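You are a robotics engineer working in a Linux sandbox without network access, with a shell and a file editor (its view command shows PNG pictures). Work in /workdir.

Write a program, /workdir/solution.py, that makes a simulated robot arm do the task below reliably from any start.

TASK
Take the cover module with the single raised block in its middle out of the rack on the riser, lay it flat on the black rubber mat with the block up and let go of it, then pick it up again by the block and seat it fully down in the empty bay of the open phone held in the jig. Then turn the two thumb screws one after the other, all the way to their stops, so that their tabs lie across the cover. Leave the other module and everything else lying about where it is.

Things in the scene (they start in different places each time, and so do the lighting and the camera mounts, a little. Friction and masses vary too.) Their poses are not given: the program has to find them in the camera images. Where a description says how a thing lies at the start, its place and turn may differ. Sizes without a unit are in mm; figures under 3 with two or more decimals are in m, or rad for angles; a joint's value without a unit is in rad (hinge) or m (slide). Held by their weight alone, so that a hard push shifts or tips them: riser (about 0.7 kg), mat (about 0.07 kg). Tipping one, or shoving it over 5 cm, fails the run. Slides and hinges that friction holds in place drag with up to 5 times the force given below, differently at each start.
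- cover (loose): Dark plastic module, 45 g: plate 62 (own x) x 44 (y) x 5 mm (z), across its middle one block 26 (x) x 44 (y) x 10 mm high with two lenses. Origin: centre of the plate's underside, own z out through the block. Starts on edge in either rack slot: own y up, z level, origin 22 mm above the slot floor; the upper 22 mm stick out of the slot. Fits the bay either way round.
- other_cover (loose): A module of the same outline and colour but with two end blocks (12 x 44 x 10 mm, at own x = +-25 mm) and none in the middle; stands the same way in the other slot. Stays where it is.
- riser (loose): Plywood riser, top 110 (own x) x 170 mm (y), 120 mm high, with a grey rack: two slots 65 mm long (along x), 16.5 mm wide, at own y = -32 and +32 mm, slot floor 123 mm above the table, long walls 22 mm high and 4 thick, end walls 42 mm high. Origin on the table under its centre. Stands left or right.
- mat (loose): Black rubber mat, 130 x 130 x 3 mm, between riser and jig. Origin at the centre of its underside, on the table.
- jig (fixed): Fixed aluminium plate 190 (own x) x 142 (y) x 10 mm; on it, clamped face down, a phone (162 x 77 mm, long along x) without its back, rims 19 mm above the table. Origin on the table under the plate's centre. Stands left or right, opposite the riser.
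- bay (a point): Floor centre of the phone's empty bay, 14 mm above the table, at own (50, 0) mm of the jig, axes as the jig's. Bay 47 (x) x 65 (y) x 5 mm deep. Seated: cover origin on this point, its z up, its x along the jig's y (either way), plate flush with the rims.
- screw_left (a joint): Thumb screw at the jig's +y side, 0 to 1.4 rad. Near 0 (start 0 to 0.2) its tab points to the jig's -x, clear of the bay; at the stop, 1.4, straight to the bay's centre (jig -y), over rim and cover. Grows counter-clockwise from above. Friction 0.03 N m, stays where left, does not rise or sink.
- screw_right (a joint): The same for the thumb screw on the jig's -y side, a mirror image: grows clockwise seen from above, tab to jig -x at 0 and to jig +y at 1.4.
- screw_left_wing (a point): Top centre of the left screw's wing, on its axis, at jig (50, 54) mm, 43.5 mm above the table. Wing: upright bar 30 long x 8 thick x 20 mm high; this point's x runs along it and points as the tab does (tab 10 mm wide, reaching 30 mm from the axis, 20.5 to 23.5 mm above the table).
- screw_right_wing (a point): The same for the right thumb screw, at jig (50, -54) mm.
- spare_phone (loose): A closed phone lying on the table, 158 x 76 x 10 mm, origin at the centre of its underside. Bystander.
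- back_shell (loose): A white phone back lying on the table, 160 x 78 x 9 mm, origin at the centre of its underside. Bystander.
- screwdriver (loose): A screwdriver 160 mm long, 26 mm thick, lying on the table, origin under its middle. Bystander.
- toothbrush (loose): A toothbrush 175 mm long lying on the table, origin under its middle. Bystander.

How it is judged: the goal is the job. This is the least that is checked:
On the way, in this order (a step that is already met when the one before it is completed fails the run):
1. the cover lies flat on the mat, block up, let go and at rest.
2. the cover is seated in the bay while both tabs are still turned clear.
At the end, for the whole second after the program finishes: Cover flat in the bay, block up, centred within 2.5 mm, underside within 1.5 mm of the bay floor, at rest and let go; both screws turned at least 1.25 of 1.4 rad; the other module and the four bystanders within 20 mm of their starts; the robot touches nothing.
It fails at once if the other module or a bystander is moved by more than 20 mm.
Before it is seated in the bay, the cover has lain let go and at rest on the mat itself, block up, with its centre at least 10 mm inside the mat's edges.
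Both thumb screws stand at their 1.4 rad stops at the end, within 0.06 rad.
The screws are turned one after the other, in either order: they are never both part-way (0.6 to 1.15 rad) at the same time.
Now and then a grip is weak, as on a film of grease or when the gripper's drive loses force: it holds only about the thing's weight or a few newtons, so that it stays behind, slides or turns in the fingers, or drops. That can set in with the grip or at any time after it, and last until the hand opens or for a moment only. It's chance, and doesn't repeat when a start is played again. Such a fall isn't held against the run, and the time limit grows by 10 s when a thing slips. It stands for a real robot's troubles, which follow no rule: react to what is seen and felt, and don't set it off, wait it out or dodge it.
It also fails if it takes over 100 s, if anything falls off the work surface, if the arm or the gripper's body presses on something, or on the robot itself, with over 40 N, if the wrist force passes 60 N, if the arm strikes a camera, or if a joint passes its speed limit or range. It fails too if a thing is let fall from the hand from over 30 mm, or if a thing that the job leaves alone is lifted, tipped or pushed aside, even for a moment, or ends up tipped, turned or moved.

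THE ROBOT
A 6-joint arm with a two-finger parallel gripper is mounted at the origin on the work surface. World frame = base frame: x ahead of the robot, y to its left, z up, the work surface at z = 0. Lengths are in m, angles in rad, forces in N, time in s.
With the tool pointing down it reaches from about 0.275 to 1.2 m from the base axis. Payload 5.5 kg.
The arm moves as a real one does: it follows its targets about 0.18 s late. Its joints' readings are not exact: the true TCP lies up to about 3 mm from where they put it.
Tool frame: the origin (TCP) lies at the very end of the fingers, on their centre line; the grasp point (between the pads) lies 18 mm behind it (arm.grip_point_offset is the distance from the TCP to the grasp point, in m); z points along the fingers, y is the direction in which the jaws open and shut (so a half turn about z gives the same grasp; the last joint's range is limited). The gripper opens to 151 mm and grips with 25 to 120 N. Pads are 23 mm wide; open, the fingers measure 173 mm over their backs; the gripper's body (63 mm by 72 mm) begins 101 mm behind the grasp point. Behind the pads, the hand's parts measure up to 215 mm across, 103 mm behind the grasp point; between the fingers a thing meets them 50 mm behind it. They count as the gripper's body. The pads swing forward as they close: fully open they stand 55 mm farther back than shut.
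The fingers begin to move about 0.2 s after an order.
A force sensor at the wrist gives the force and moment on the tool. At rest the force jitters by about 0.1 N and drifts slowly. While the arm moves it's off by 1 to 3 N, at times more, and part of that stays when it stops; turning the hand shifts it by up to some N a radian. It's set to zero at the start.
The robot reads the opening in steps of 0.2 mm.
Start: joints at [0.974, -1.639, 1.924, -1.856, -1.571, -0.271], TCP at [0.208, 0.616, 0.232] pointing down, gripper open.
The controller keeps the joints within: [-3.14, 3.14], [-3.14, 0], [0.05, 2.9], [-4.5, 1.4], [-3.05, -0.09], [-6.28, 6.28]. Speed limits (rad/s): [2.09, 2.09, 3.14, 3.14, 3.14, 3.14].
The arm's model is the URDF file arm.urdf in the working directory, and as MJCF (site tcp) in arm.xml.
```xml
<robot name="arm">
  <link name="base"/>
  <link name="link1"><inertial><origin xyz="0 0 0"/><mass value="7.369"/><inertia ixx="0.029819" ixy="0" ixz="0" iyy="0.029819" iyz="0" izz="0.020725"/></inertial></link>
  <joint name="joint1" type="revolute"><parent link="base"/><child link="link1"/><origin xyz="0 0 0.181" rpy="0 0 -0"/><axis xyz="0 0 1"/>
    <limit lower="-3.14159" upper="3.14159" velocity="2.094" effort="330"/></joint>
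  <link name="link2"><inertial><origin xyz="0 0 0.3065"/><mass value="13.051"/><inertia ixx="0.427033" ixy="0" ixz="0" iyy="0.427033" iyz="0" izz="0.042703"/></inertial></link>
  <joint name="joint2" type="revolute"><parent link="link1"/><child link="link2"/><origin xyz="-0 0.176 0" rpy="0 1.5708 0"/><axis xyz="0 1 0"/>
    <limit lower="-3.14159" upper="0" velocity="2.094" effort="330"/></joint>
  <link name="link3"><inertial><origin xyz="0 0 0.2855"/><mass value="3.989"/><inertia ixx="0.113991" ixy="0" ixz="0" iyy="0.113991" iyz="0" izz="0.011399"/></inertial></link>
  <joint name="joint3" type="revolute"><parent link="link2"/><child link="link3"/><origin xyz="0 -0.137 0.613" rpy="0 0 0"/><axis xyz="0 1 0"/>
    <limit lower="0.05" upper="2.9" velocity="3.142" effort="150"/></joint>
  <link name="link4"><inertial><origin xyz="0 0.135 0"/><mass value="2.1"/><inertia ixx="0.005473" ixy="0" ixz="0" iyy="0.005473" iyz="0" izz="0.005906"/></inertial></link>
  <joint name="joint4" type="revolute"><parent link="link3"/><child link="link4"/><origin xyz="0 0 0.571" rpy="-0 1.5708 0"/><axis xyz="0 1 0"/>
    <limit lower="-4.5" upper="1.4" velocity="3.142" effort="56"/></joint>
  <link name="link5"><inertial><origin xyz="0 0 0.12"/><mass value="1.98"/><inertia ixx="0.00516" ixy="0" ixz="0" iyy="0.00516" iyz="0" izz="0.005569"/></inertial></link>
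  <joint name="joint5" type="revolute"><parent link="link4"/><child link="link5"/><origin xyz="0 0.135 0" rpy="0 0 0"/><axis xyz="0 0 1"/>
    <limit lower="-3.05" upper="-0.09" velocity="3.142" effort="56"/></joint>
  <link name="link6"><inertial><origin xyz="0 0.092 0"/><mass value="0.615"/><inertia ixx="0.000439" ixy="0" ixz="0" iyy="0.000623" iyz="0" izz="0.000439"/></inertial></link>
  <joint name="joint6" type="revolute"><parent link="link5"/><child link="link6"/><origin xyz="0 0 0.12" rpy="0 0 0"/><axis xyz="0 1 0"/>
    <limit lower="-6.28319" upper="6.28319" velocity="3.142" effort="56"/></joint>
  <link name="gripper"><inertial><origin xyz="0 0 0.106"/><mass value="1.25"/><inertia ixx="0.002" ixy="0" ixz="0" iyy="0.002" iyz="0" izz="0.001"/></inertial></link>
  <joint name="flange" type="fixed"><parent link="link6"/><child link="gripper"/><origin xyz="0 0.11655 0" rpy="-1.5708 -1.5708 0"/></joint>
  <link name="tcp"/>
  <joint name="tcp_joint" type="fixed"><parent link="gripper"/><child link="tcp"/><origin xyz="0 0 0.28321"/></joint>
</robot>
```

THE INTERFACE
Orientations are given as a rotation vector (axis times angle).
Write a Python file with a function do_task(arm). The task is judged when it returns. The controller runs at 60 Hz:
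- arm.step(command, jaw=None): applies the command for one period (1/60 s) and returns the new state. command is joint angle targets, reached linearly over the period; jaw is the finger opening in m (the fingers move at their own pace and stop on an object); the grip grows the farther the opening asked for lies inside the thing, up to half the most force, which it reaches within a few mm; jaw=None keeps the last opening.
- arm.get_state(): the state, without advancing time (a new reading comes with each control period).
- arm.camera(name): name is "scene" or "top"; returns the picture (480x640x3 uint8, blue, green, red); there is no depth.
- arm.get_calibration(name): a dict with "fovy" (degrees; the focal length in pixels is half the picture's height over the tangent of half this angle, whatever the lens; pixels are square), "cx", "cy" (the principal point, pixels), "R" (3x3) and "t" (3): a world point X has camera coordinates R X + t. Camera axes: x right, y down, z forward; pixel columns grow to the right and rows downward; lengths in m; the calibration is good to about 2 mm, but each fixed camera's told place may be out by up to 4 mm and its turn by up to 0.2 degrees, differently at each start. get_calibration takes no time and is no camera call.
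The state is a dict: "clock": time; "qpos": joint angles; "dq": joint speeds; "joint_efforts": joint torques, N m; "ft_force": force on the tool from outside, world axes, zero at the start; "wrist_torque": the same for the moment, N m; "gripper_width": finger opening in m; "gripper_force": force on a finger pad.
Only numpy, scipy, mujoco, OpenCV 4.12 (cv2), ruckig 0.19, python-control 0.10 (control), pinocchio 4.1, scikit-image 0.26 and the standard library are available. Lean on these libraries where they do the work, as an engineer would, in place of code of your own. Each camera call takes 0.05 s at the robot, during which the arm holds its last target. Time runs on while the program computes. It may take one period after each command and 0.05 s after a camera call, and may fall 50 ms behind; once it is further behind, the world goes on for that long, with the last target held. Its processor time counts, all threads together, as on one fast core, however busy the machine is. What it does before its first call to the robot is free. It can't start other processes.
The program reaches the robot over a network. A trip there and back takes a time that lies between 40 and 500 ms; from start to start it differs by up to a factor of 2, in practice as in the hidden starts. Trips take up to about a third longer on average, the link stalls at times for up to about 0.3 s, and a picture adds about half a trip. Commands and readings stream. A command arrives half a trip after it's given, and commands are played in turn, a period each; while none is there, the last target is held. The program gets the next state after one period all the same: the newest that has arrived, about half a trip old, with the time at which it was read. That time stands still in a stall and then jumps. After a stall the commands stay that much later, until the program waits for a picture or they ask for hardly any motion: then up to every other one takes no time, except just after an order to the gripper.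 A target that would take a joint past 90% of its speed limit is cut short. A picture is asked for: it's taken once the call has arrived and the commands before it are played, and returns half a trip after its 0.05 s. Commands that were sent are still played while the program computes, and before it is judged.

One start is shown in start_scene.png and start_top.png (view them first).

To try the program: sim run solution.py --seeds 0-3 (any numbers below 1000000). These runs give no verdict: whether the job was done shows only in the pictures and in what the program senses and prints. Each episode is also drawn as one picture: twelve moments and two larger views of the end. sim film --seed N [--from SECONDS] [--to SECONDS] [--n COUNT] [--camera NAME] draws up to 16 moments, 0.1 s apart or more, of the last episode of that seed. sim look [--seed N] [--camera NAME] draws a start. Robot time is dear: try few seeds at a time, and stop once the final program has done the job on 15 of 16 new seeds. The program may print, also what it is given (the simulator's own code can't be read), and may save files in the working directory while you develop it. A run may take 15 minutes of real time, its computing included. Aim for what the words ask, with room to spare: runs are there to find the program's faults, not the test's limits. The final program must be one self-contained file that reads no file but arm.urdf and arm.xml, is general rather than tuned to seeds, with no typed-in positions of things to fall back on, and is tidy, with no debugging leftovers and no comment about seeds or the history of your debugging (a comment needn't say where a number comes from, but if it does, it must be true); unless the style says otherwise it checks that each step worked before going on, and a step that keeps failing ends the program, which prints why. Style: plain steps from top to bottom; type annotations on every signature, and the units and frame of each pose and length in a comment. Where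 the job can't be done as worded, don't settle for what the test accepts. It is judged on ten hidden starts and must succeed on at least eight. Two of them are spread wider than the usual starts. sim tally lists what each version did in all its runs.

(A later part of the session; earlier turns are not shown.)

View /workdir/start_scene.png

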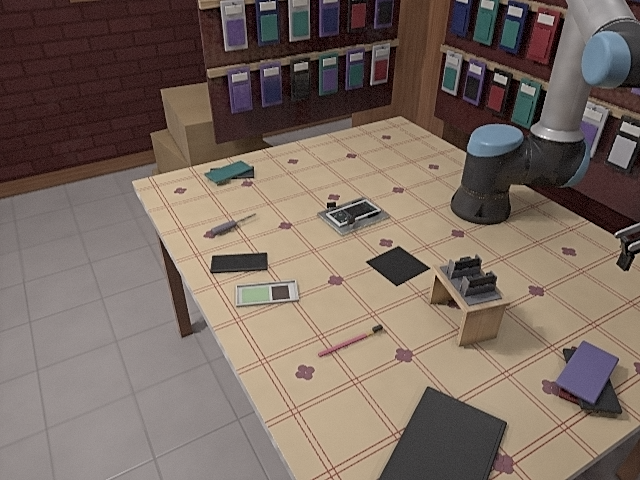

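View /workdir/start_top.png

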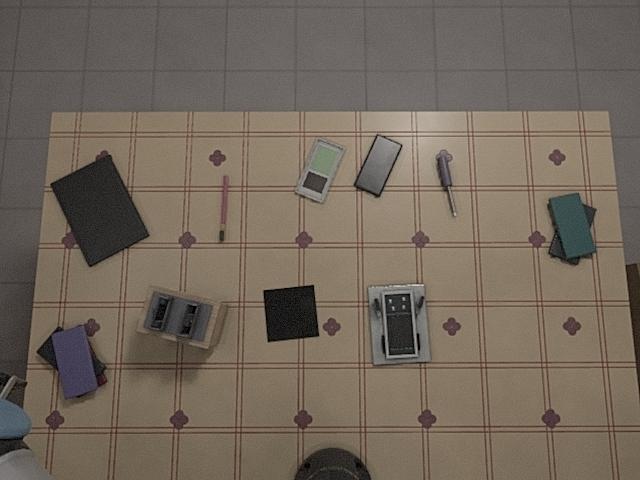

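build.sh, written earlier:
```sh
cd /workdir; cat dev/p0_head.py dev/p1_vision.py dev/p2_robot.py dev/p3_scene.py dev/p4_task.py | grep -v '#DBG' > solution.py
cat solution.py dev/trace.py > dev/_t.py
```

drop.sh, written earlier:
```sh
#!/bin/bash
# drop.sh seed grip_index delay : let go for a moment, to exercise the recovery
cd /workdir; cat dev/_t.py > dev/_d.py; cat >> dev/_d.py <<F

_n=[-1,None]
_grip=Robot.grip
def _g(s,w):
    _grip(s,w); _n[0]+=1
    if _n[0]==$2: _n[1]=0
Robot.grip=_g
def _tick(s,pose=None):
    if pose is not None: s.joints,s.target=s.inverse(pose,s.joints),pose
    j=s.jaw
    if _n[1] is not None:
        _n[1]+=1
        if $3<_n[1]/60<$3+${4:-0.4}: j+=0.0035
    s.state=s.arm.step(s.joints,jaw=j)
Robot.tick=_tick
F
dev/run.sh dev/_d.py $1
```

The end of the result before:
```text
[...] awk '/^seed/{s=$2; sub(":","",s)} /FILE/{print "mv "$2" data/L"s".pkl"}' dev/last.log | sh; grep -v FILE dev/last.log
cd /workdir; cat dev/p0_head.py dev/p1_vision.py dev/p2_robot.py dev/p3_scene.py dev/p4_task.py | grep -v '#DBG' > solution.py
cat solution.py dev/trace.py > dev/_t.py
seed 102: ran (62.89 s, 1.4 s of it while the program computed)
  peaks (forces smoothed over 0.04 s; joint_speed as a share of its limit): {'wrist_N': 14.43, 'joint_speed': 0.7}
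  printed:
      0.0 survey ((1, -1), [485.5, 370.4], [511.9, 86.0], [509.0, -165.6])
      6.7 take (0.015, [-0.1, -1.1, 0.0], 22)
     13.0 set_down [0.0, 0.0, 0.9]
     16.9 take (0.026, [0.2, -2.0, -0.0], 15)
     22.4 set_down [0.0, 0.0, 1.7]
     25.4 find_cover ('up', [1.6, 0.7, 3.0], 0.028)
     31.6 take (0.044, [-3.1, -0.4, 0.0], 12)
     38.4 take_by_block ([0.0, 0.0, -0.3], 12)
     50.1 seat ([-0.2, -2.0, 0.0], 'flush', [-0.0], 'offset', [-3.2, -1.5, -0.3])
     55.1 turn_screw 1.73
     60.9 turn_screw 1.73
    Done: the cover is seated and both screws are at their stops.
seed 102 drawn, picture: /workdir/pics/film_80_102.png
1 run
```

```bash
cd /workdir && cat dev/drop.sh; cat dev/drop.py 2>/dev/null; python - <<'E'
p='dev/p4_task.py'; s=open(p).read()
old='''    robot.check_hold()
    robot.open_to(grasp.opening)
    robot.move(robot.target @ shift(z=-0.05))
'''
assert s.count(old)==1
s=s.replace(old,'''    robot.check_hold()
    let_go(robot, grasp)
''')
old='def set_down('
s=s.replace(old,'''def let_go(robot: Robot, grasp: Grasp) -> None:
    """Open the fingers and draw them back from the cover."""
    robot.open_to(grasp.opening)
    robot.move(robot.target @ shift(z=-0.05))


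def set_down(''',1)
old='''    robot.move(above(robot.target, 0.035))
    robot.check_hold()
    start, spin'''
assert s.count(old)==1
s=s.replace(old,'''    robot.move(above(robot.target, 0.035))
    robot.settle()
    robot.check_hold()
    start, spin''')
old='''    cover = carry_to_mat(robot, scene, hold, BY_TOP_EDGE, ON_EDGE)
    roll_over'''
assert s.count(old)==1
s=s.replace(old,'''    cover = shift(*error) @ cover
    if stands_ready(scene, cover):  # then the grip has only served to find it exactly
        let_go(robot, BY_TOP_EDGE)
    else:
        cover = carry_to_mat(robot, scene, hold, BY_TOP_EDGE, ON_EDGE)
    roll_over''')
old='def lay_on_mat('
s=s.replace(old,'''def stands_ready(scene: Scene, cover: Array) -> bool:
    """Whether a cover at this pose stands on the mat as it must to be rolled over, to 15 mm and 0.15 rad."""
    off = difference(cover, mat_spot(scene) @ ON_EDGE)
    return np.linalg.norm(off[:3]) < 0.015 and np.linalg.norm(off[3:]) < 0.15


def lay_on_mat(''',1)
open(p,'w').write(s)
E
sh dev/build.sh; grep -n -A32 '^def lay_on_mat' solution.py
```

```text
#!/bin/bash
# drop.sh seed grip_index delay : let go for a moment, to exercise the recovery
cd /workdir; cat dev/_t.py > dev/_d.py; cat >> dev/_d.py <<F

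_n=[-1,None]
_grip=Robot.grip
def _g(s,w):
    _grip(s,w); _n[0]+=1
    if _n[0]==$2: _n[1]=0
Robot.grip=_g
def _tick(s,pose=None):
    if pose is not None: s.joints,s.target=s.inverse(pose,s.joints),pose
    j=s.jaw
    if _n[1] is not None:
        _n[1]+=1
        if $3<_n[1]/60<$3+${4:-0.4}: j+=0.0035
    s.state=s.arm.step(s.joints,jaw=j)
Robot.tick=_tick
F
dev/run.sh dev/_d.py $1
805:def lay_on_mat(robot: Robot, scene: Scene, stance: Array, seen: Array) -> None:
806-    """Bring the cover, from wherever it is seen, to lie block up on the mat.
807-
808-    The grip that gets it out of the rack would leave a finger under its plate if it were laid flat.
809-    So it is stood on the mat first, and then rolled over by its block.
810-    """
811-    cover = scene.reach(seen)
812-    if stance is BLOCK_UP:
813-        hold, _ = take_by_block(robot, cover)
814-        carry_to_mat(robot, scene, hold, BY_BLOCK, BLOCK_UP)
815-        return
816-    if stance is BLOCK_DOWN:
817-        hold, _ = take(robot, cover, BY_SIDES_INVERTED, 0.025)
818-        cover = carry_to_mat(robot, scene, hold, BY_SIDES_INVERTED, turn(Z, np.pi) @ BLOCK_DOWN)
819-        cover = roll_over(robot, scene, cover, BY_ENDS_LEANING, ON_EDGE)
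820-    hold, error = take(robot, cover, BY_TOP_EDGE, 0.014)  # slowly, as the riser is easily pushed
821-    if stance is ON_EDGE:  # then the pose came straight from the camera
822-        scene.offset = scene.offset + error
823-    cover = shift(*error) @ cover
824-    if stands_ready(scene, cover):  # then the grip has only served to find it exactly
825-        let_go(robot, BY_TOP_EDGE)
826-    else:
827-        cover = carry_to_mat(robot, scene, hold, BY_TOP_EDGE, ON_EDGE)
828-    roll_over(robot, scene, cover, BY_BLOCK_LEANING, BLOCK_UP)
829-
830-
831-def pick_from_mat(robot: Robot, scene: Scene, seen: Array) -> Array:
832-    """Grip the cover on the mat by its block; returns the hold.
833-
834-    The first time, the fingers close on its sides beforehand. The touches then tell, in all three
835-    directions, how far the camera and the arm disagree.
836-    """
837-    if not scene.offset_known:
```

```bash
cd /workdir && bash dev/drop.sh 30 1 0.0 1.2
```

```text
seed 30: stopped at 100.01 s: out of time (100.01 s, 2.98 s of it while the program computed)
  peaks (forces smoothed over 0.04 s; joint_speed as a share of its limit): {'wrist_N': 25.74, 'joint_speed': 0.7}
  printed:
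      0.0 survey ((-1, -1), [422.5, 176.6], [472.1, -93.0], [447.8, -329.4])
      6.5 take (0.015, [-0.2, 3.0, -0.0], 14)
     12.3 set_down [0.0, 0.0, 0.4]
     16.0 take (0.026, [-1.0, 5.5, 0.0], 15)
    Looking for the cover again: the cover has slipped out of the fingers.
     21.3 find_cover ('edge', [-2.3, 21.7, 25.0], 0.036)
     28.2 take (0.015, [4.9, 1.1, -0.0], 16)
     34.0 set_down [0.0, 0.0, 0.7]
    Looking for the cover again: the pads do not meet the cover 26 mm apart.
     43.0 find_cover ('down', [-30.2, 16.2, 18.0], -0.056)
     49.8 take (0.044, [0.0, 0.0, 0.0], 15)
     54.1 set_down [0.0, 0.0, 0.7]
     57.8 take (0.062, [0.5, -2.8, 0.0], 22)
     64.1 set_down [0.0, 0.0, -0.1]
     69.3 take (0.015, [-1.2, -0.2, 0.0], 13)
     75.1 set_down [0.0, 0.0, 0.8]
     78.6 take (0.026, [-0.2, 1.0, -0.0], 16)
     85.2 set_down [0.0, 0.0, -0.8]
     88.6 find_cover ('up', [-1.6, 2.1, 3.0], 0.018)
     95.0 take (0.044, [0.0, 0.0, 0.0], 16)
seed 30 drawn, picture: /workdir/pics/film_81_30.png
1 run
```

```bash
cd /workdir && cat dev/trace.py; cat dev/pz.py; python dev/plot.py 30 12 41
```

View /workdir/dev/z.png

```text

_R=[None]
def _say(*a): r=_R[0]; print(f"{r.state['clock']:5.1f}",*a)
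def _tr(owner,name,fmt):
    f=owner[name] if isinstance(owner,dict) else getattr(owner,name)
    def g(*a,**k):
        if isinstance(a[0],Robot): _R[0]=a[0]
        o=f(*a,**k); _say(name,fmt(a,o)); return o
    if isinstance(owner,dict): owner[name]=g
    else: setattr(owner,name,g)
_mm=lambda v:(np.array(v)*1000).round(1).tolist()
_G=globals()
_tr(_G,'survey',lambda a,o:(o.layout,_mm(o.riser[:2,3]),_mm(o.mat[:2,3]),_mm(o.jig[:2,3])))
_tr(_G,'take',lambda a,o:(a[2].width,_mm(o[1]),round(a[0].state['gripper_force'])))
_tr(_G,'take_by_block',lambda a,o:(_mm(o[1]),round(a[0].state['gripper_force'])))
_tr(_G,'set_down',lambda a,o:_mm((a[0].target@shift(z=.05)-a[1])[:3,3]))
_tr(_G,'find_cover',lambda a,o:(['up','down','edge'][[x is o[0] for x in (BLOCK_UP,BLOCK_DOWN,ON_EDGE)].index(True)],_mm((o[1]-a[1].mat)[:3,3]),round((yaw_of(o[1])-yaw_of(mat_spot(a[1]))+np.pi/2)%np.pi-np.pi/2,3)))
_tr(_G,'seat',lambda a,o:(_mm((o-a[1].reach(a[1].jig@shift(.05,0,.014)))[:3,3]),'flush',_mm([(_T[0]-o@a[2])[2,3]+plate_gap(.036)]),'offset',_mm(a[1].offset)))
_tr(_G,'turn_screw',lambda a,o:round(((yaw_of(a[0].target)-yaw_of(a[1]))*a[2]+1.4+np.pi/2+.25)%np.pi,2))
_T=[None]; _feel=Robot.feel
def _f(s,*a):
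    _T[0]=_feel(s,*a); return _T[0]
Robot.feel=_f
import sys; sys.path.insert(0,'/workdir/dev')
from plot import *
def proj(c,P):
    f=240/np.tan(np.radians(c['fovy'])/2); Q=P@c['R'].T+c['t']; return f*Q[...,:2]/Q[...,2:]+[c['cx'],c['cy']]
d=raw(sys.argv[1]); P=np.array([float(sys.argv[2]),float(sys.argv[3]),0.01]); groups=[]
for t,n,im in d['pics']:
    if not groups or t-groups[-1]['t']>1.2: groups.append(dict(top=[],scene=[]))
    groups[-1]['t']=t; groups[-1][n].append(im)
rows=[]
for g in groups:
    r=[]
    for n in('top','scene'):
        u,v=proj(d['cal'][n],P).astype(int); im=np.mean(g[n],0) if g[n] else np.zeros((480,640,3))
        r.append(cv2.resize(255*(im[v-45:v+45,u-100:u+100]/255)**.6,None,fx=4.5,fy=4.5,interpolation=cv2.INTER_CUBIC))
    rows.append(np.hstack(r))
cv2.imwrite('/workdir/dev/z2.png',np.vstack(rows).clip(0,255).astype('u1'))
```

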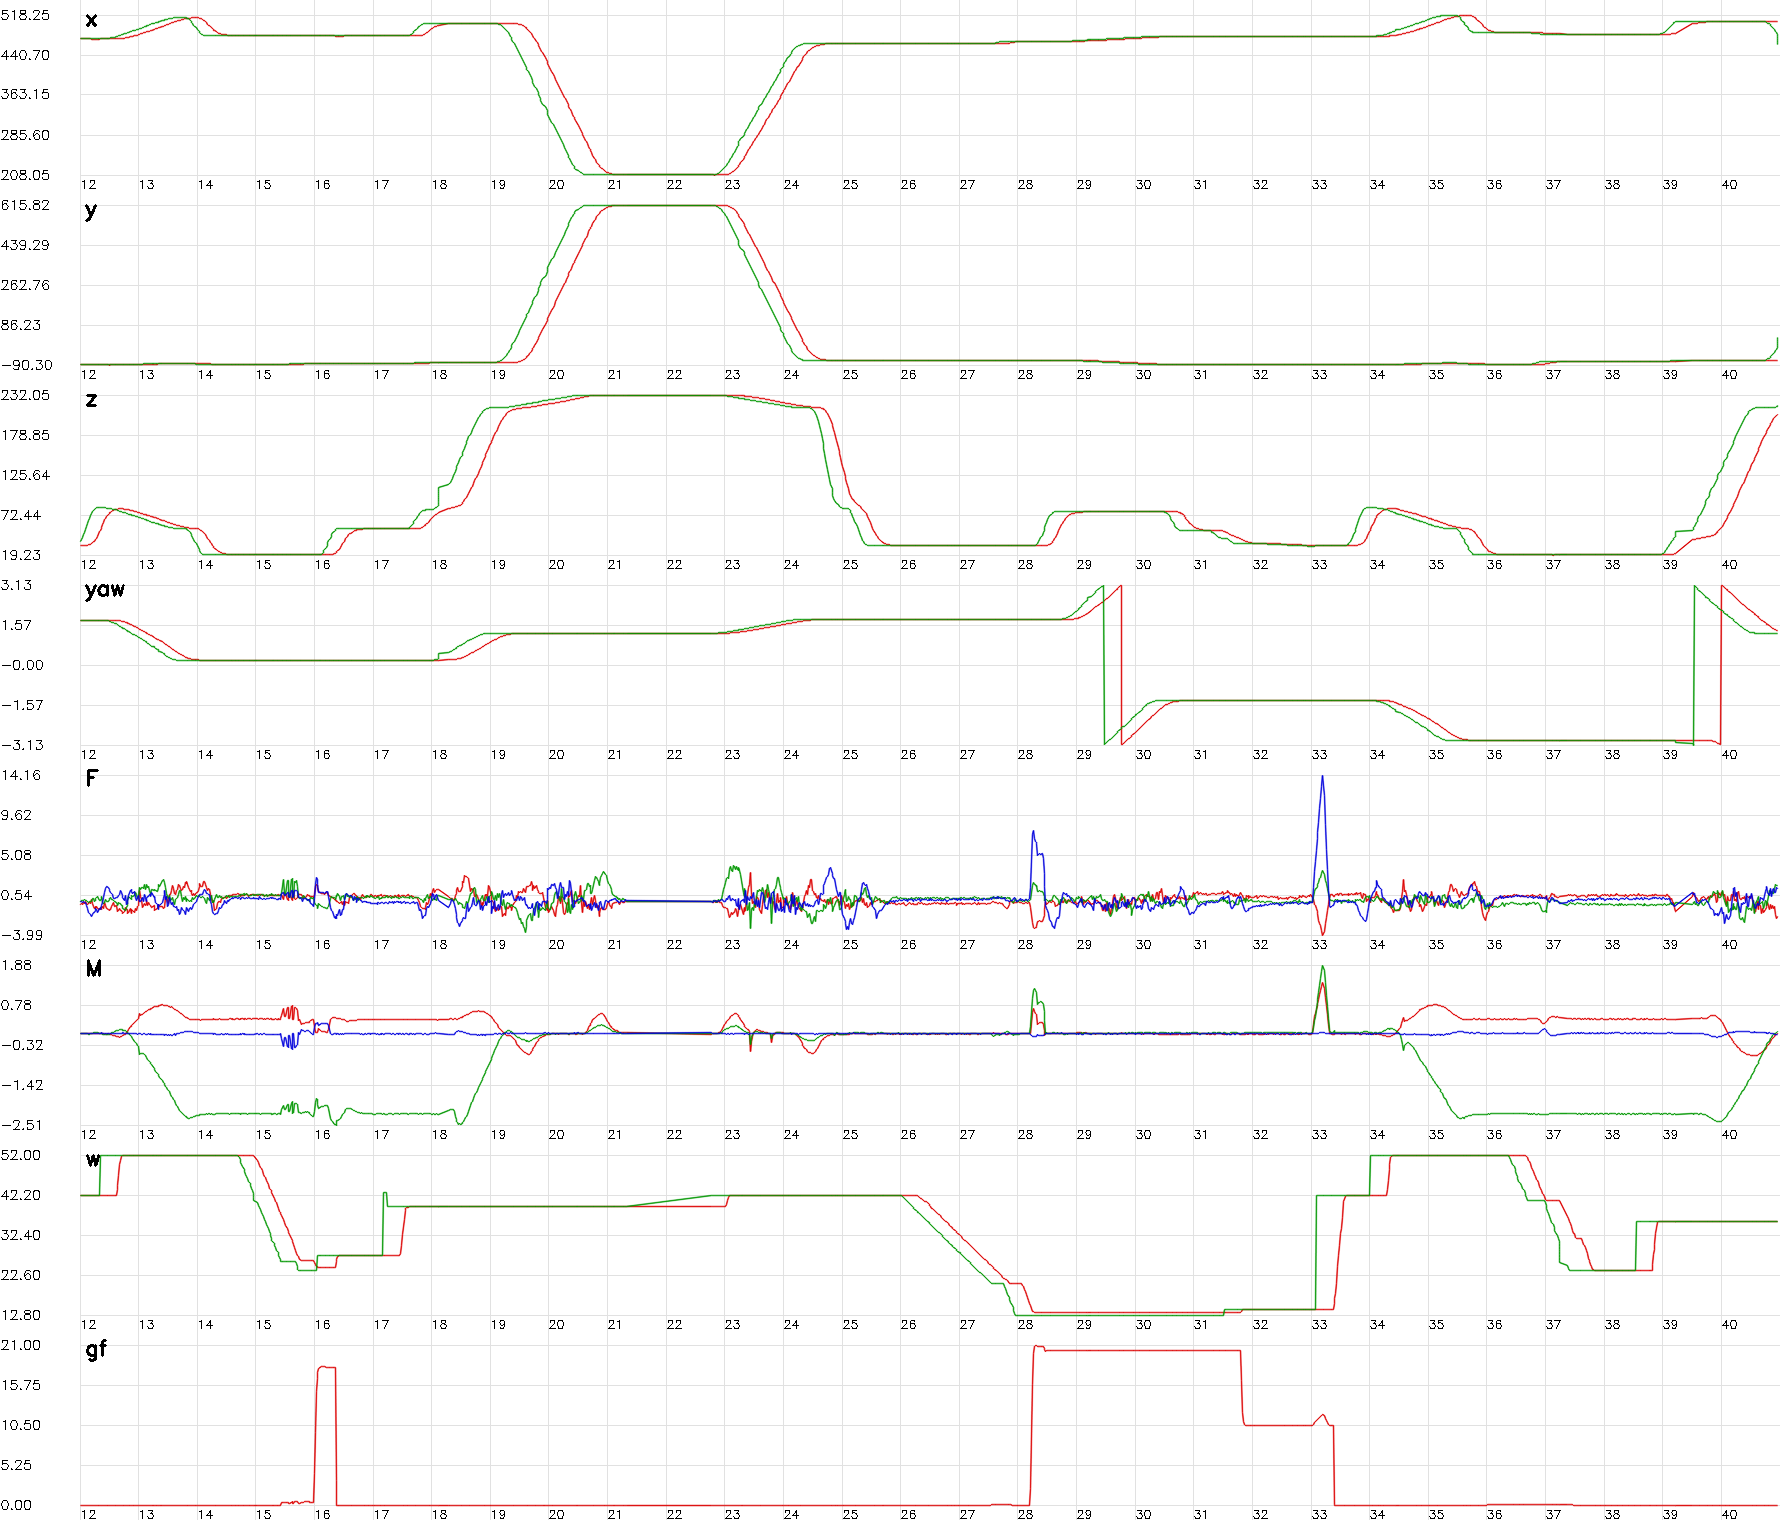

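```bash
cd /workdir && python dev/pz.py 30 0.472 -0.093; cat dev/t3.py; sed -n 1,30p dev/plot.py; ls data | tr '\n' ' '
```

View /workdir/dev/z2.png

```text
import sys,time; sys.path.insert(0,'dev')
from plot import raw
exec(''.join(open(f'dev/{p}.py').read() for p in('p0_head','p1_vision','p2_robot','p3_scene')))
def groups(s):
    d=raw(s); G=[]
    for t,n,im in d['pics']:
        if not G or t-G[-1]['t']>1.2: G.append(dict(top=[],scene=[]))
        G[-1]['t']=t; G[-1][n].append(im)
    return [(g['t'],[make_view(g[n],d['cal'][n]) for n in('top','scene')]) for g in G if len(g['top'])>1 and len(g['scene'])>1]
class R:
    def __init__(s,v): s.v=v
    def look(s,n=2): return s.v
if __name__=='__main__':
  out=[]
  for s in sys.argv[1:]:
    G=groups(s); sc=survey(R(G[0][1]))
    for t,v in G[1:]:
        DBG.clear(); t0=time.process_time(); st,p=locate_cover(sc,v)
        print(s,t,['up','down','edge'][[a is st for a in (BLOCK_UP,BLOCK_DOWN,ON_EDGE)].index(True)],p[:3,3].round(4),round(yaw_of(p),3),DBG,round(time.process_time()-t0,2))
        row=[]
        for a,b in zip(sc.views,v):
            u=a.project(p[:3,3]).astype(int); im=np.dstack([b.picture[u[1]-25:u[1]+25,u[0]-25:u[0]+25,0]]*3); im=cv2.resize(((im-3.4)*130).clip(0,255).astype('u1'),None,fx=6,fy=6,interpolation=cv2.INTER_CUBIC)
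            for bx in COVER_SHAPE[:4]:
                q=(a.project(bx.corners()@p[:3,:3].T+p[:3,3])-u+25.5)*6; cv2.polylines(im,[cv2.convexHull(q.astype('i4'))],True,(0,255,255),1)
            row.append(im)
        out.append(np.hstack(row))
  while len(out)%3: out.append(out[0]*0)
  cv2.imwrite('dev/z.png',np.vstack([np.hstack(out[i:i+3]) for i in range(0,len(out),3)]))
import pickle,sys,numpy as np,cv2,mujoco
m=mujoco.MjModel.from_xml_path('/workdir/arm.xml');D=mujoco.MjData(m)
def fk(q):
    D.qpos[:]=q; mujoco.mj_kinematics(m,D); R=D.site_xmat[0].reshape(3,3); return np.r_[D.site_xpos[0]*1000,np.arctan2(R[1,0],R[0,0])]
def raw(s):
    f=open(f'/workdir/data/L{s}.pkl','rb'); d=dict(rows=[],pics=[],cal=[])
    while True:
        try: k,v=pickle.load(f)
        except Exception: break
        d[k].append(v)
    d['cal']=d['cal'][0]; return d
def load(s):
    d=raw(s); R=d['rows']
    g=lambda k:np.array([r[2][k] for r in R])
    return dict(t=g('clock'),p=np.array([fk(r[2]['qpos']) for r in R]),c=np.array([fk(r[0]) for r in R]),f=g('ft_force'),m=g('wrist_torque'),w=g('gripper_width')*1000,gf=g('gripper_force'),jaw=np.array([r[1] for r in R],float)*1000,q=g('qpos'))
if __name__=='__main__':
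    L=load(sys.argv[1]); t0,t1=map(float,sys.argv[2:4]); k=(L['t']>=t0)&(L['t']<=t1); t=L['t'][k]
    panels=[('x',[L['p'][k,0],L['c'][k,0]]),('y',[L['p'][k,1],L['c'][k,1]]),('z',[L['p'][k,2],L['c'][k,2]]),('yaw',[L['p'][k,3],L['c'][k,3]]),('F',list(L['f'][k].T)),('M',list(L['m'][k].T)),('w',[L['w'][k],L['jaw'][k]]),('gf',[L['gf'][k]])]
    W,H=1700,190; im=np.full((H*len(panels),W+80,3),255,'u1')
    for i,(n,ys) in enumerate(panels):
        lo,hi=np.nanmin(ys),np.nanmax(ys)+1e-6
        for v in np.linspace(lo,hi,5):
            y=int(i*H+H-15-(v-lo)/(hi-lo)*(H-30)); cv2.line(im,(80,y),(W+80,y),(225,)*3); cv2.putText(im,f'{v:.2f}',(0,y+4),0,.45,(0,0,0))
        for tt in np.arange(np.ceil(t0),t1,1 if t1-t0<45 else 5):
            x=int(80+(tt-t0)/(t1-t0)*W); cv2.line(im,(x,i*H),(x,i*H+H),(225,)*3); cv2.putText(im,f'{tt:.0f}',(x,i*H+H-2),0,.4,(0,0,0))
        for y,c in zip(ys,((0,0,220),(0,150,0),(220,0,0))):
            cv2.polylines(im,[np.c_[80+(t-t0)/(t1-t0)*W,i*H+H-15-(y-lo)/(hi-lo)*(H-30)].astype('i4')],False,c,1,cv2.LINE_AA)
        cv2.putText(im,n,(85,i*H+25),0,.7,(0,0,0),2)
    cv2.imwrite('/workdir/dev/z.png',im)
L1.pkl L10.pkl L102.pkl L12.pkl L13.pkl L14.pkl L15.pkl L16.pkl L17.pkl L19.pkl L2.pkl L24.pkl L3.pkl L30.pkl L35.pkl L4.pkl L5.pkl L6.pkl L7.pkl L8.pkl L9.pkl La1.pkl La6.pkl s0.pkl s1.pkl s10.pkl s11.pkl s12.pkl s13.pkl s14.pkl s15.pkl s16.pkl s17.pkl s18.pkl s19.pkl s2.pkl s20.pkl s21.pkl s22.pkl s23.pkl s24.pkl s25.pkl s26.pkl s27.pkl s28.pkl s29.pkl s3.pkl s30.pkl s31.pkl s32.pkl s33.pkl s34.pkl s35.pkl s36.pkl s37.pkl s38.pkl s39.pkl s4.pkl s40.pkl s41.pkl s42.pkl s43.pkl s44.pkl s45.pkl s46.pkl s47.pkl s48.pkl s49.pkl s5.pkl s6.pkl s7.pkl s8.pkl s9.pkl
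```

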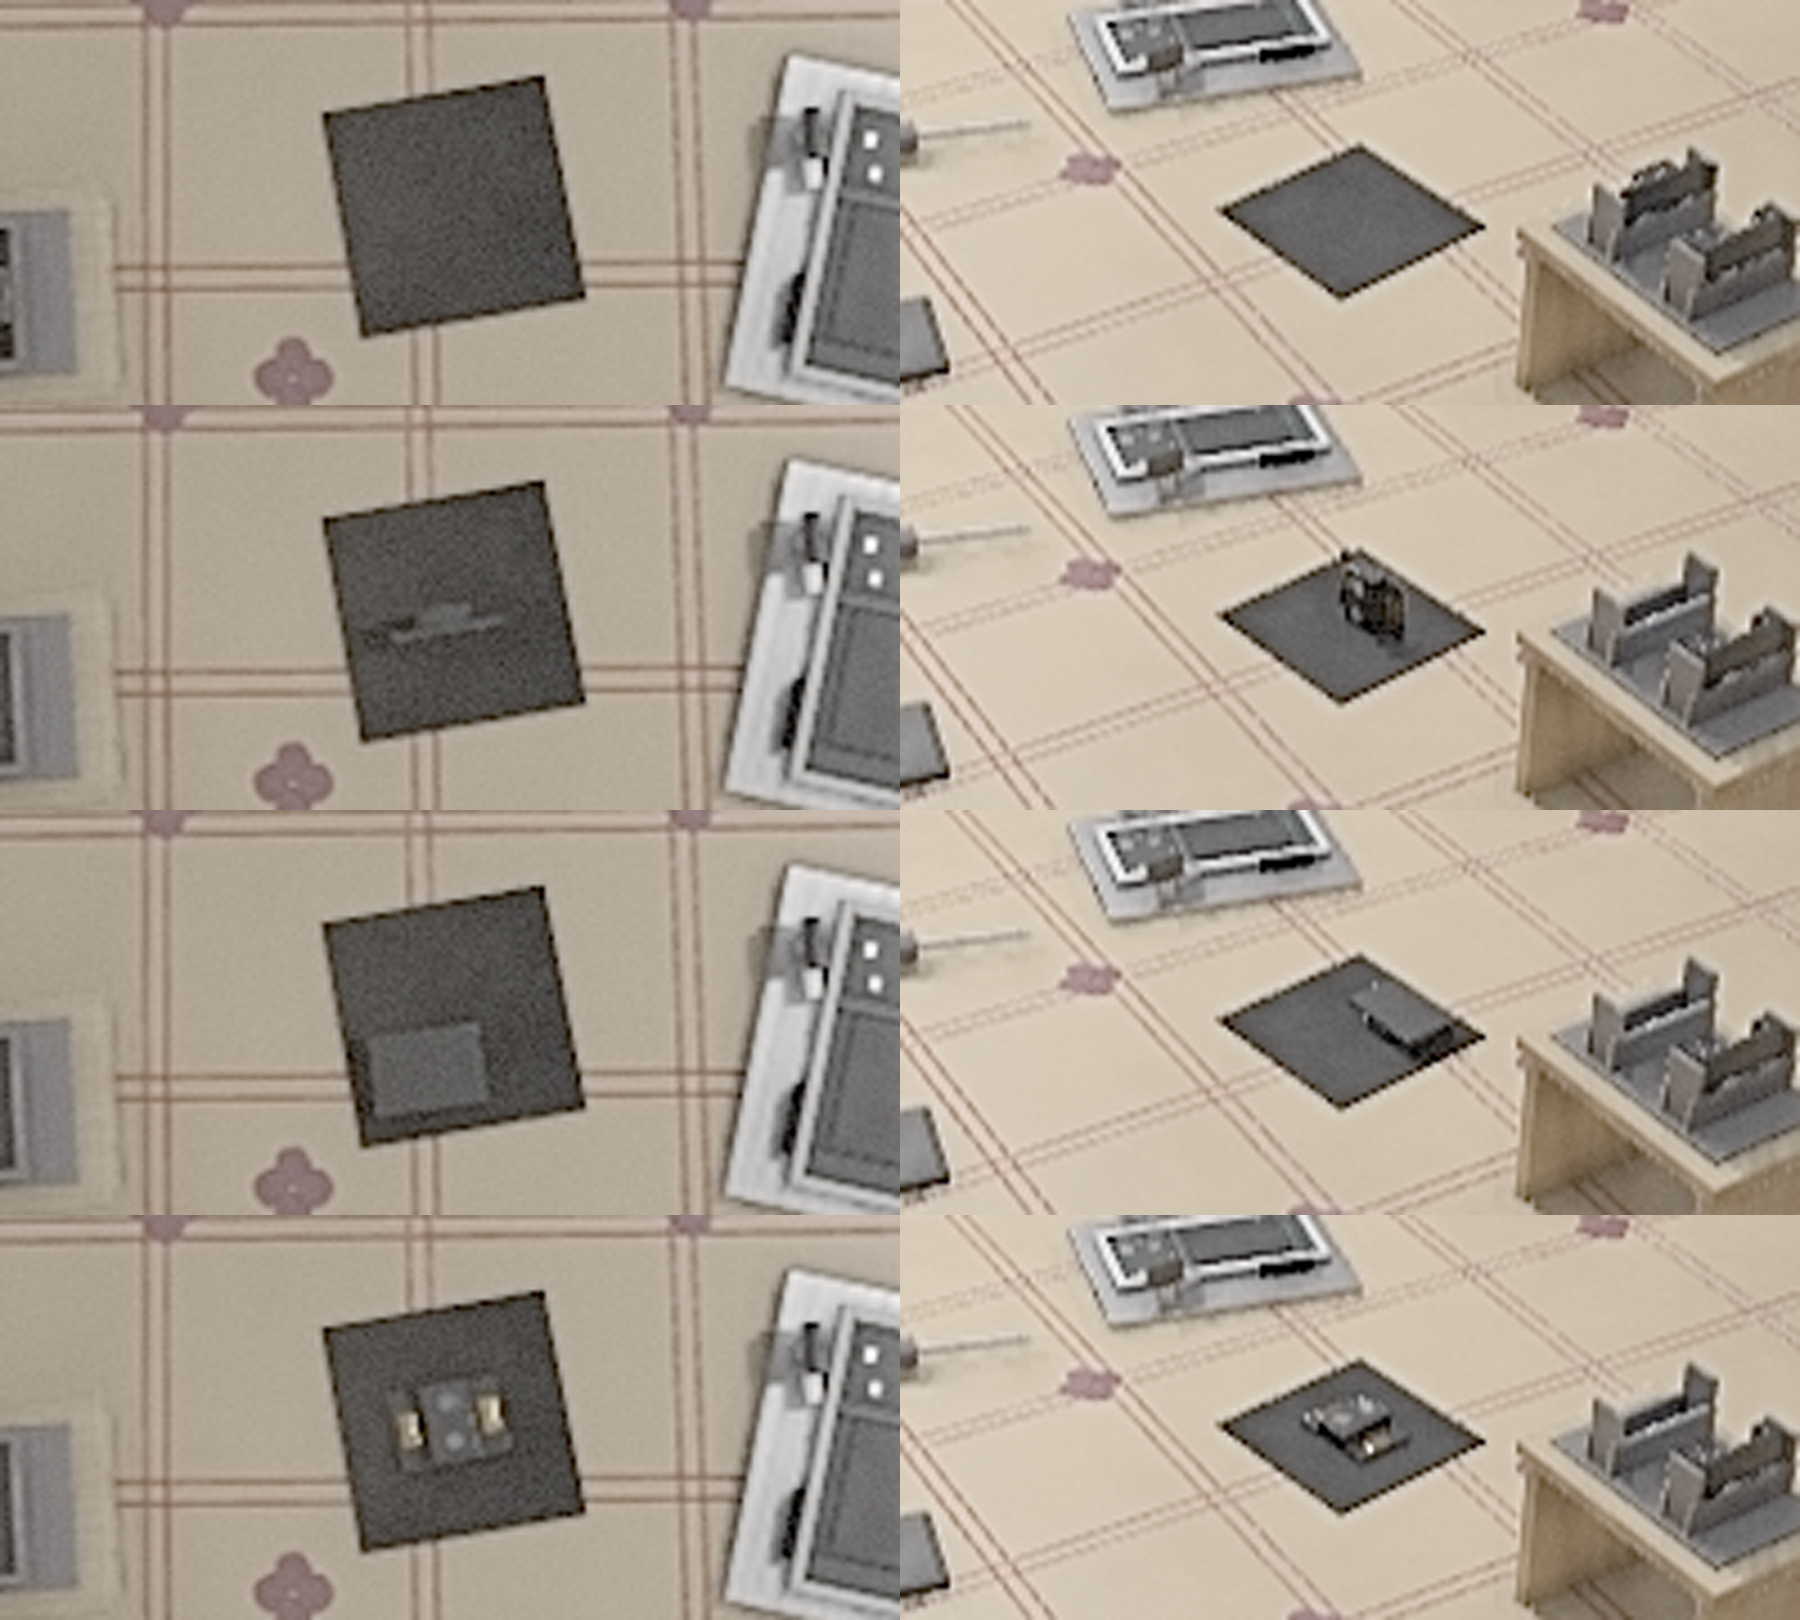

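```bash
cd /workdir && grep -n DBG dev/p*.py; cat > dev/t9.py <<'E'
import sys; sys.path.insert(0,'dev')
from t3 import *
G=groups(sys.argv[1]); sc=survey(R(G[0][1])); v=G[int(sys.argv[2])][1]
views=[replace(f,picture=b.picture) for f,b in zip(sc.views,v)]
views=[replace(view, backdrop=first.picture + np.median(view.picture - first.picture, axis=(0, 1))) for first, view in zip(sc.views, views)]
spot=changed_spot(sc,views[0]); print('spot',(spot-sc.mat[:3,3])*1000)
base=shift(*spot[:2],.003)
windows=[window_round(view, base, [Box("reach", (-40, 40), (-40, 40), (0, 44))], 1) for view in views]
yaws=np.arange(12)*np.pi/6
trials=[(stance, base @ turn(Z, yaw) @ stance, 0.0) for stance in (BLOCK_UP, BLOCK_DOWN) for yaw in yaws[:6]]
trials+=[(ON_EDGE, base @ turn(Z, yaw) @ shift(y=y) @ ON_EDGE, 0.0) for yaw in yaws for y in (-0.006, 0.006)]
nm=lambda st:['up','down','edge'][[a is st for a in (BLOCK_UP,BLOCK_DOWN,ON_EDGE)].index(True)]
for keep, rounds in ((len(trials), 2), (12, 3), (4, 5)):
    trials=[(stance, *fit(views, windows, pose, COVER_SHAPE, rounds)) for stance, pose, _ in trials[:keep]]
    trials.sort(key=lambda t:t[2])
    print('--')
    for st,p,m in trials[:8]: print(nm(st),((p-sc.mat)[:2,3]*1000).round(1),round(yaw_of(p),2),round(m,1))
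print('truth-ish')
for dx in (-12,-8,-4,0):
  for dy in (0,5,10):
    p,m=fit(views,windows,shift(*(sc.mat[:3,3]+[dx/1000,dy/1000,.025]))@turn(Z,1.75)@turn(X,np.pi/2),COVER_SHAPE,8); print(dx,dy,((p-sc.mat)[:2,3]*1000).round(1),round(yaw_of(p),2),round(m,1))
E
python dev/t9.py 30 1
```

```text
dev/p3_scene.py:100:    DBG.append(round(float(change.max()),4))  #DBG
dev/p3_scene.py:113:    DBG.append(round(full[0][1] + full[1][1] - empty[0][1] - empty[1][1]))  #DBG
dev/p3_scene.py:130:    DBG.append([([a is t[0] for a in (BLOCK_UP,BLOCK_DOWN,ON_EDGE)].index(True),round(t[2])) for t in trials]); DBG.append(spot.round(3))  #DBG
dev/p3_scene.py:135:DBG=[]  #DBG
spot [-12.12195894  20.96012789  15.        ]
--
edge [-0.8 23.6] -1.48 755.3
edge [-8.9 21.4] -1.59 767.2
edge [-13.3  21.7] 1.54 788.5
edge [-20.3  15.3] 1.94 792.9
up [-11.9  21.1] 0.45 805.6
down [-12.7  17.3] -1.57 807.0
edge [-13.6  21.2] 2.05 810.2
up [-12.7  21.5] 0.05 810.7
--
edge [-1.  23.4] -1.42 737.1
edge [-7.2 23.9] -1.54 767.8
edge [-19.6  15.3] 1.92 769.1
edge [-6.8 20.2] -1.15 787.2
edge [-11.3  23.8] 1.57 787.6
edge [-6.4 23.3] -1.94 798.6
edge [-14.1  23.5] 2.0 798.7
down [-14.   14.5] -1.6 799.2
--
edge [-2.8 21.2] -1.38 709.5
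edge [-5.9 17.8] -1.26 745.9
edge [-7.  24.4] -1.61 753.3
edge [-19.5  15.4] 1.91 767.5
truth-ish
-12 0 [-14.9   4.5] 1.73 518.5
-12 5 [-14.6   4.4] 1.73 523.1
-12 10 [-15.    4.9] 1.74 517.1
-8 0 [-14.7   4.7] 1.72 530.1
-8 5 [-14.4   4.8] 1.72 543.4
-8 10 [-14.5   5.5] 1.72 546.7
-4 0 [-5.6  4.5] 1.73 826.6
-4 5 [-6.3 10.2] 1.69 764.6
-4 10 [-8.2 11.1] 1.65 759.5
0 0 [1.4 5.3] 1.81 878.1
0 5 [-1.2  8.9] 1.9 843.5
0 10 [-5.9 11.4] 1.72 773.0
```

```bash
cd /workdir && python dev/t3.py 1 2 3 4 5 6 7 8 9 10 12 13 14 15 16 17 19 24 30 35 102 2>&1 | cut -c1-75 > dev/before.txt; cp dev/p1_vision.py dev/p1_vision.bak; cp dev/p3_scene.py dev/p3_scene.bak
python - <<'E'
p='dev/p1_vision.py'; s=open(p).read()
s=s.replace('''def fit(views''','''def slide(views: list[View], news: list[Array], pose: Array, shape: list[Box]) -> tuple[Array, float]:
    """Try a shape at all places within 24 mm of a pose; returns the best pose and how much it explains there.

    What is to be explained is each view's news: the edges by which its picture differs from its backdrop.
    """
    moves = np.mgrid[-12:13, -12:13, 0:1].reshape(3, -1).T * 0.002  # m, world axes
    explained = 0.0
    for view, new in zip(views, news):
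        pixels, _ = window_round(view, pose, shape, 0)
        faces = detail(render(view, pose, shape, pixels)[0]).reshape(pixels.size // 2, -1)
        patterns = np.linalg.solve(np.linalg.cholesky(faces.T @ faces + 0.05 * np.eye(faces.shape[1])), faces.T)
        patches = np.lib.stride_tricks.sliding_window_view(new, pixels.shape[:2], axis=(0, 1))
        corners = pixels[0, 0] + view.project(pose[:3, 3] + moves) - view.project(pose[:3, 3])
        columns, rows = np.clip(corners.round().astype(int), 0, (patches.shape[1] - 1, patches.shape[0] - 1)).T
        matches = patches[rows, columns].reshape(2 * len(moves), -1) @ patterns.T.astype(np.float32)
        explained = explained + (matches ** 2).reshape(len(moves), -1).sum(1)
    return shift(*moves[np.argmax(explained)]) @ pose, float(np.max(explained))


def fit(views''',1)
open(p,'w').write(s)
p='dev/p3_scene.py'; s=open(p).read()
a=s.index('    windows = [window_round(view, base'); b=s.index('        trials = [(stance, *fit(')
s=s[:a]+'''    news = [np.clip(detail(view.picture - view.backdrop), -0.15, 0.15) for view in views]
    trials = []
    for stance, span in ((BLOCK_UP, np.pi), (BLOCK_DOWN, np.pi), (ON_EDGE, 2 * np.pi)):
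        found = [slide(views, news, base @ turn(Z, yaw) @ stance, COVER_SHAPE) for yaw in np.arange(0, span, 0.32)]
        trials += [(stance, *result) for result in sorted(found, key=lambda result: -result[1])[:4]]
    windows = [window_round(view, base, [Box("reach", (-48, 48), (-48, 48), (0, 44))], 1) for view in views]
    for keep, rounds in ((len(trials), 3), (3, 5)):
'''+s[b:]
open(p,'w').write(s)
E
python dev/t3.py 1 2 3 4 5 6 7 8 9 10 12 13 14 15 16 17 19 24 30 35 102 > dev/after.txt 2>&1; cat dev/before.txt; cat dev/after.txt
```

```text
1 28.8417 up [0.4662 0.0802 0.003 ] 1.745 [222, 0.103, [(0, 714), (0, 715),
1 71.875 up [0.5504 0.3489 0.019 ] 1.517 [225, 0.0691, [(0, 1899), (2, 2119
2 28.2833 up [ 0.5746 -0.0343  0.003 ] 1.498 [373, 0.1044, [(0, 806), (0, 8
2 46.975 up [ 0.5744 -0.034   0.003 ] 1.492 [368, 0.1012, [(0, 791), (0, 79
3 26.9 up [ 0.5532 -0.0263  0.003 ] 1.515 [256, 0.1073, [(0, 667), (0, 669)
4 26.9917 up [ 0.4771 -0.0578  0.003 ] 1.457 [216, 0.094, [(0, 615), (0, 61
5 27.3 up [ 0.5826 -0.0287  0.003 ] 1.511 [360, 0.0948, [(0, 891), (0, 894)
6 15.9083 edge [0.5493 0.0792 0.025 ] 1.719 [229, 0.0446, [(2, 242), (2, 38
6 40.6667 down [0.5552 0.0769 0.018 ] -1.441 [229, 0.0765, [(1, 130), (1, 1
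6 53.5417 down [0.4472 0.0727 0.015 ] -0.729 [226, 0.139, [(1, 266), (1, 26
6 86.275 edge [0.459  0.0272 0.022 ] -2.365 [224, 0.0244, [(2, 229), (2, 23
7 13.25 up [ 0.4313 -0.0408  0.    ] 2.821 [487, 0.1049, [(0, 684), (0, 690
7 26.675 up [0.541  0.0493 0.003 ] 2.835 [472, 0.1063, [(0, 626), (0, 627),
8 23.8417 up [0.485  0.0144 0.003 ] -3.01 [278, 0.1075, [(0, 555), (0, 556)
9 24.4917 up [ 0.5348 -0.0148  0.003 ] 1.576 [328, 0.0814, [(0, 629), (0, 6
9 42.075 up [0.6042 0.163  0.    ] 1.832 [317, 0.1018, [(0, 852), (0, 856),
9 56.4667 up [ 0.5355 -0.0145  0.003 ] 1.583 [319, 0.082, [(0, 611), (0, 62
10 13.5333 edge [0.5409 0.2747 0.145 ] -0.203 [-81] 0.54
10 37.0417 up [0.5349 0.0019 0.003 ] 1.606 [217, 0.0599, [(0, 373), (0, 373
12 24.6167 up [0.5643 0.0344 0.003 ] 1.207 [551, 0.116, [(0, 847), (0, 848)
12 47.8667 up [0.5692 0.0361 0.003 ] 1.215 [541, 0.1135, [(0, 818), (0, 821
13 13.4333 down [0.5302 0.0915 0.018 ] -2.546 [241, 0.1477, [(1, 402), (1, 
13 56.1667 up [0.559  0.0212 0.003 ] 1.297 [238, 0.0664, [(0, 559), (0, 562
14 24.8083 up [0.5568 0.0564 0.003 ] 1.438 [427, 0.097, [(0, 547), (0, 549)
15 24.7167 up [0.4552 0.0432 0.003 ] 1.728 [427, 0.0474, [(0, 616), (0, 617
16 26.8167 up [0.536  0.0464 0.003 ] 1.347 [535, 0.1117, [(0, 1147), (0, 11
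17 23.8917 up [0.4206 0.024  0.003 ] 1.339 [331, 0.0506, [(0, 526), (0, 530
19 24.725 edge [ 0.5405 -0.0999  0.025 ] 1.613 [353, 0.0428, [(2, 489), (2,
19 49.35 up [ 0.5556 -0.0856  0.003 ] 1.204 [356, 0.0641, [(0, 617), (0, 62
24 28.9583 up [0.6067 0.0124 0.003 ] 1.339 [374, 0.0589, [(0, 472), (0, 473
30 22.0083 edge [ 0.4699 -0.0713  0.025 ] -1.353 [475, 0.0513, [(2, 710), (
30 43.775 down [ 0.4419 -0.0768  0.018 ] -1.445 [485, 0.1084, [(1, 485), (1
30 89.4583 up [ 0.4705 -0.0909  0.003 ] 1.771 [482, 0.0921, [(0, 733), (0, 
35 27.225 up [ 0.5638 -0.0775  0.003 ] 1.189 [192, 0.0588, [(0, 357), (0, 3
35 47.1417 up [0.5475 0.1807 0.019 ] 1.829 [191, 0.0314, [(0, 755), (0, 758
35 62.9917 up [ 0.5668 -0.0786  0.003 ] 1.194 [198, 0.058, [(0, 383), (0, 3
102 26.35 up [0.5135 0.0867 0.003 ] 1.691 [373, 0.0769, [(0, 589), (0, 589)
1 28.8417 up [0.4662 0.0802 0.003 ] 1.746 [222, 0.103, [(0, 754), (0, 757), (0, 757)], array([0.468, 0.08 , 0.015])] 4.56
1 71.875 up [0.5504 0.3489 0.019 ] 1.516 [225, 0.0691, [(0, 2191), (0, 2237), (2, 2427)], array([0.552, 0.344, 0.015])] 5.55
2 28.2833 up [ 0.5746 -0.0343  0.003 ] 1.498 [373, 0.1044, [(0, 943), (0, 946), (0, 947)], array([ 0.572, -0.032,  0.015])] 4.92
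2 46.975 up [ 0.5744 -0.034   0.003 ] 1.489 [368, 0.1012, [(0, 918), (0, 919), (0, 921)], array([ 0.572, -0.032,  0.015])] 5.45
3 26.9 up [ 0.5532 -0.0263  0.003 ] 1.515 [256, 0.1073, [(0, 759), (0, 761), (0, 768)], array([ 0.548, -0.028,  0.015])] 5.04
4 26.9917 up [ 0.4774 -0.0579  0.003 ] 1.449 [216, 0.094, [(0, 657), (0, 658), (0, 660)], array([ 0.484, -0.06 ,  0.015])] 4.93
5 27.3 up [ 0.5826 -0.0288  0.003 ] 1.504 [360, 0.0948, [(0, 1022), (0, 1023), (0, 1035)], array([ 0.58 , -0.032,  0.015])] 5.84
6 15.9083 edge [0.5493 0.0792 0.025 ] 1.719 [229, 0.0446, [(2, 282), (2, 282), (2, 450)], array([0.564, 0.08 , 0.015])] 5.0
6 40.6667 down [0.5552 0.0769 0.018 ] -1.442 [229, 0.0765, [(1, 170), (1, 170), (0, 287)], array([0.552, 0.076, 0.015])] 4.36
6 53.5417 down [0.4472 0.0727 0.015 ] -0.729 [226, 0.139, [(1, 284), (1, 288), (0, 466)], array([0.448, 0.072, 0.015])] 4.65
6 86.275 edge [0.459  0.0272 0.022 ] -2.364 [224, 0.0244, [(2, 239), (2, 254), (2, 508)], array([0.46 , 0.032, 0.015])] 4.24
7 13.25 up [ 0.4313 -0.0408  0.    ] 2.825 [487, 0.1049, [(0, 705), (0, 706), (0, 708)], array([ 0.432, -0.04 ,  0.015])] 4.73
7 26.675 up [0.541  0.0493 0.003 ] 2.834 [472, 0.1063, [(0, 712), (0, 712), (0, 714)], array([0.536, 0.044, 0.015])] 5.02
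8 23.8417 up [0.4851 0.0144 0.003 ] 0.132 [278, 0.1075, [(0, 605), (0, 605), (0, 607)], array([0.484, 0.016, 0.015])] 3.46
9 24.4917 up [ 0.5349 -0.0148  0.003 ] 1.571 [328, 0.0814, [(0, 707), (0, 708), (0, 713)], array([ 0.536, -0.016,  0.015])] 3.69
9 42.075 up [0.6042 0.163  0.    ] 1.831 [317, 0.1018, [(0, 857), (0, 858), (1, 1295)], array([0.604, 0.164, 0.015])] 4.18
9 56.4667 up [ 0.5354 -0.0145  0.003 ] 1.592 [319, 0.082, [(0, 692), (0, 693), (0, 694)], array([ 0.532, -0.016,  0.015])] 3.96
10 13.5333 edge [0.5409 0.2747 0.145 ] -0.203 [-81] 0.78
10 37.0417 up [0.5348 0.0019 0.003 ] 1.605 [217, 0.0599, [(0, 419), (0, 420), (0, 422)], array([0.536, 0.   , 0.015])] 5.68
12 24.6167 up [0.5642 0.0344 0.003 ] 1.205 [551, 0.116, [(0, 949), (0, 950), (0, 951)], array([0.56 , 0.036, 0.015])] 4.56
12 47.8667 up [0.5692 0.0361 0.003 ] 1.215 [541, 0.1135, [(0, 919), (0, 924), (0, 925)], array([0.564, 0.036, 0.015])] 4.45
13 13.4333 down [0.5302 0.0914 0.018 ] -2.546 [241, 0.1477, [(1, 438), (0, 698), (0, 843)], array([0.532, 0.092, 0.015])] 3.62
13 56.1667 up [0.559  0.0212 0.003 ] 1.299 [238, 0.0664, [(0, 637), (0, 639), (0, 639)], array([0.56 , 0.024, 0.015])] 3.18
14 24.8083 up [0.5569 0.0564 0.003 ] 1.441 [427, 0.097, [(0, 599), (0, 602), (0, 602)], array([0.548, 0.056, 0.015])] 3.32
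15 24.7167 up [0.4552 0.0431 0.003 ] 1.731 [427, 0.0474, [(0, 644), (0, 645), (0, 645)], array([0.452, 0.04 , 0.015])] 4.18
16 26.8167 up [0.536  0.0465 0.003 ] 1.348 [535, 0.1117, [(0, 1307), (0, 1320), (0, 1326)], array([0.536, 0.044, 0.015])] 4.15
17 23.8917 up [0.4206 0.024  0.003 ] 1.343 [331, 0.0506, [(0, 590), (0, 591), (0, 594)], array([0.42 , 0.024, 0.015])] 3.51
19 24.725 edge [ 0.5404 -0.1007  0.025 ] 1.607 [353, 0.0428, [(2, 553), (2, 782), (2, 801)], array([ 0.548, -0.084,  0.015])] 3.21
19 49.35 up [ 0.5555 -0.0855  0.003 ] 1.207 [356, 0.0641, [(0, 675), (0, 677), (0, 685)], array([ 0.552, -0.084,  0.015])] 3.24
24 28.9583 up [0.6067 0.0124 0.003 ] 1.337 [374, 0.0589, [(0, 549), (0, 549), (0, 551)], array([0.608, 0.012, 0.015])] 3.28
30 22.0083 edge [ 0.4578 -0.0876  0.025 ] 1.727 [475, 0.0513, [(2, 577), (2, 789), (2, 796)], array([ 0.46 , -0.072,  0.015])] 4.98
30 43.775 down [ 0.4419 -0.0768  0.018 ] -1.443 [485, 0.1084, [(1, 583), (1, 585), (0, 697)], array([ 0.44 , -0.084,  0.015])] 5.04
30 89.4583 up [ 0.4707 -0.0909  0.003 ] 1.772 [482, 0.0921, [(0, 815), (0, 815), (0, 815)], array([ 0.472, -0.092,  0.015])] 4.34
35 27.225 up [ 0.5638 -0.0775  0.003 ] 1.189 [192, 0.0588, [(0, 383), (0, 384), (0, 385)], array([ 0.568, -0.08 ,  0.015])] 4.54
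35 47.1417 up [0.5475 0.1807 0.019 ] 1.832 [191, 0.0314, [(0, 773), (0, 779), (1, 1028)], array([0.548, 0.18 , 0.015])] 5.06
35 62.9917 up [ 0.5668 -0.0786  0.003 ] 1.194 [198, 0.058, [(0, 405), (0, 409), (0, 409)], array([ 0.568, -0.08 ,  0.015])] 4.96
102 26.35 up [0.5135 0.0867 0.003 ] 1.688 [373, 0.0769, [(0, 638), (0, 641), (0, 642)], array([0.516, 0.088, 0.015])] 3.56
```

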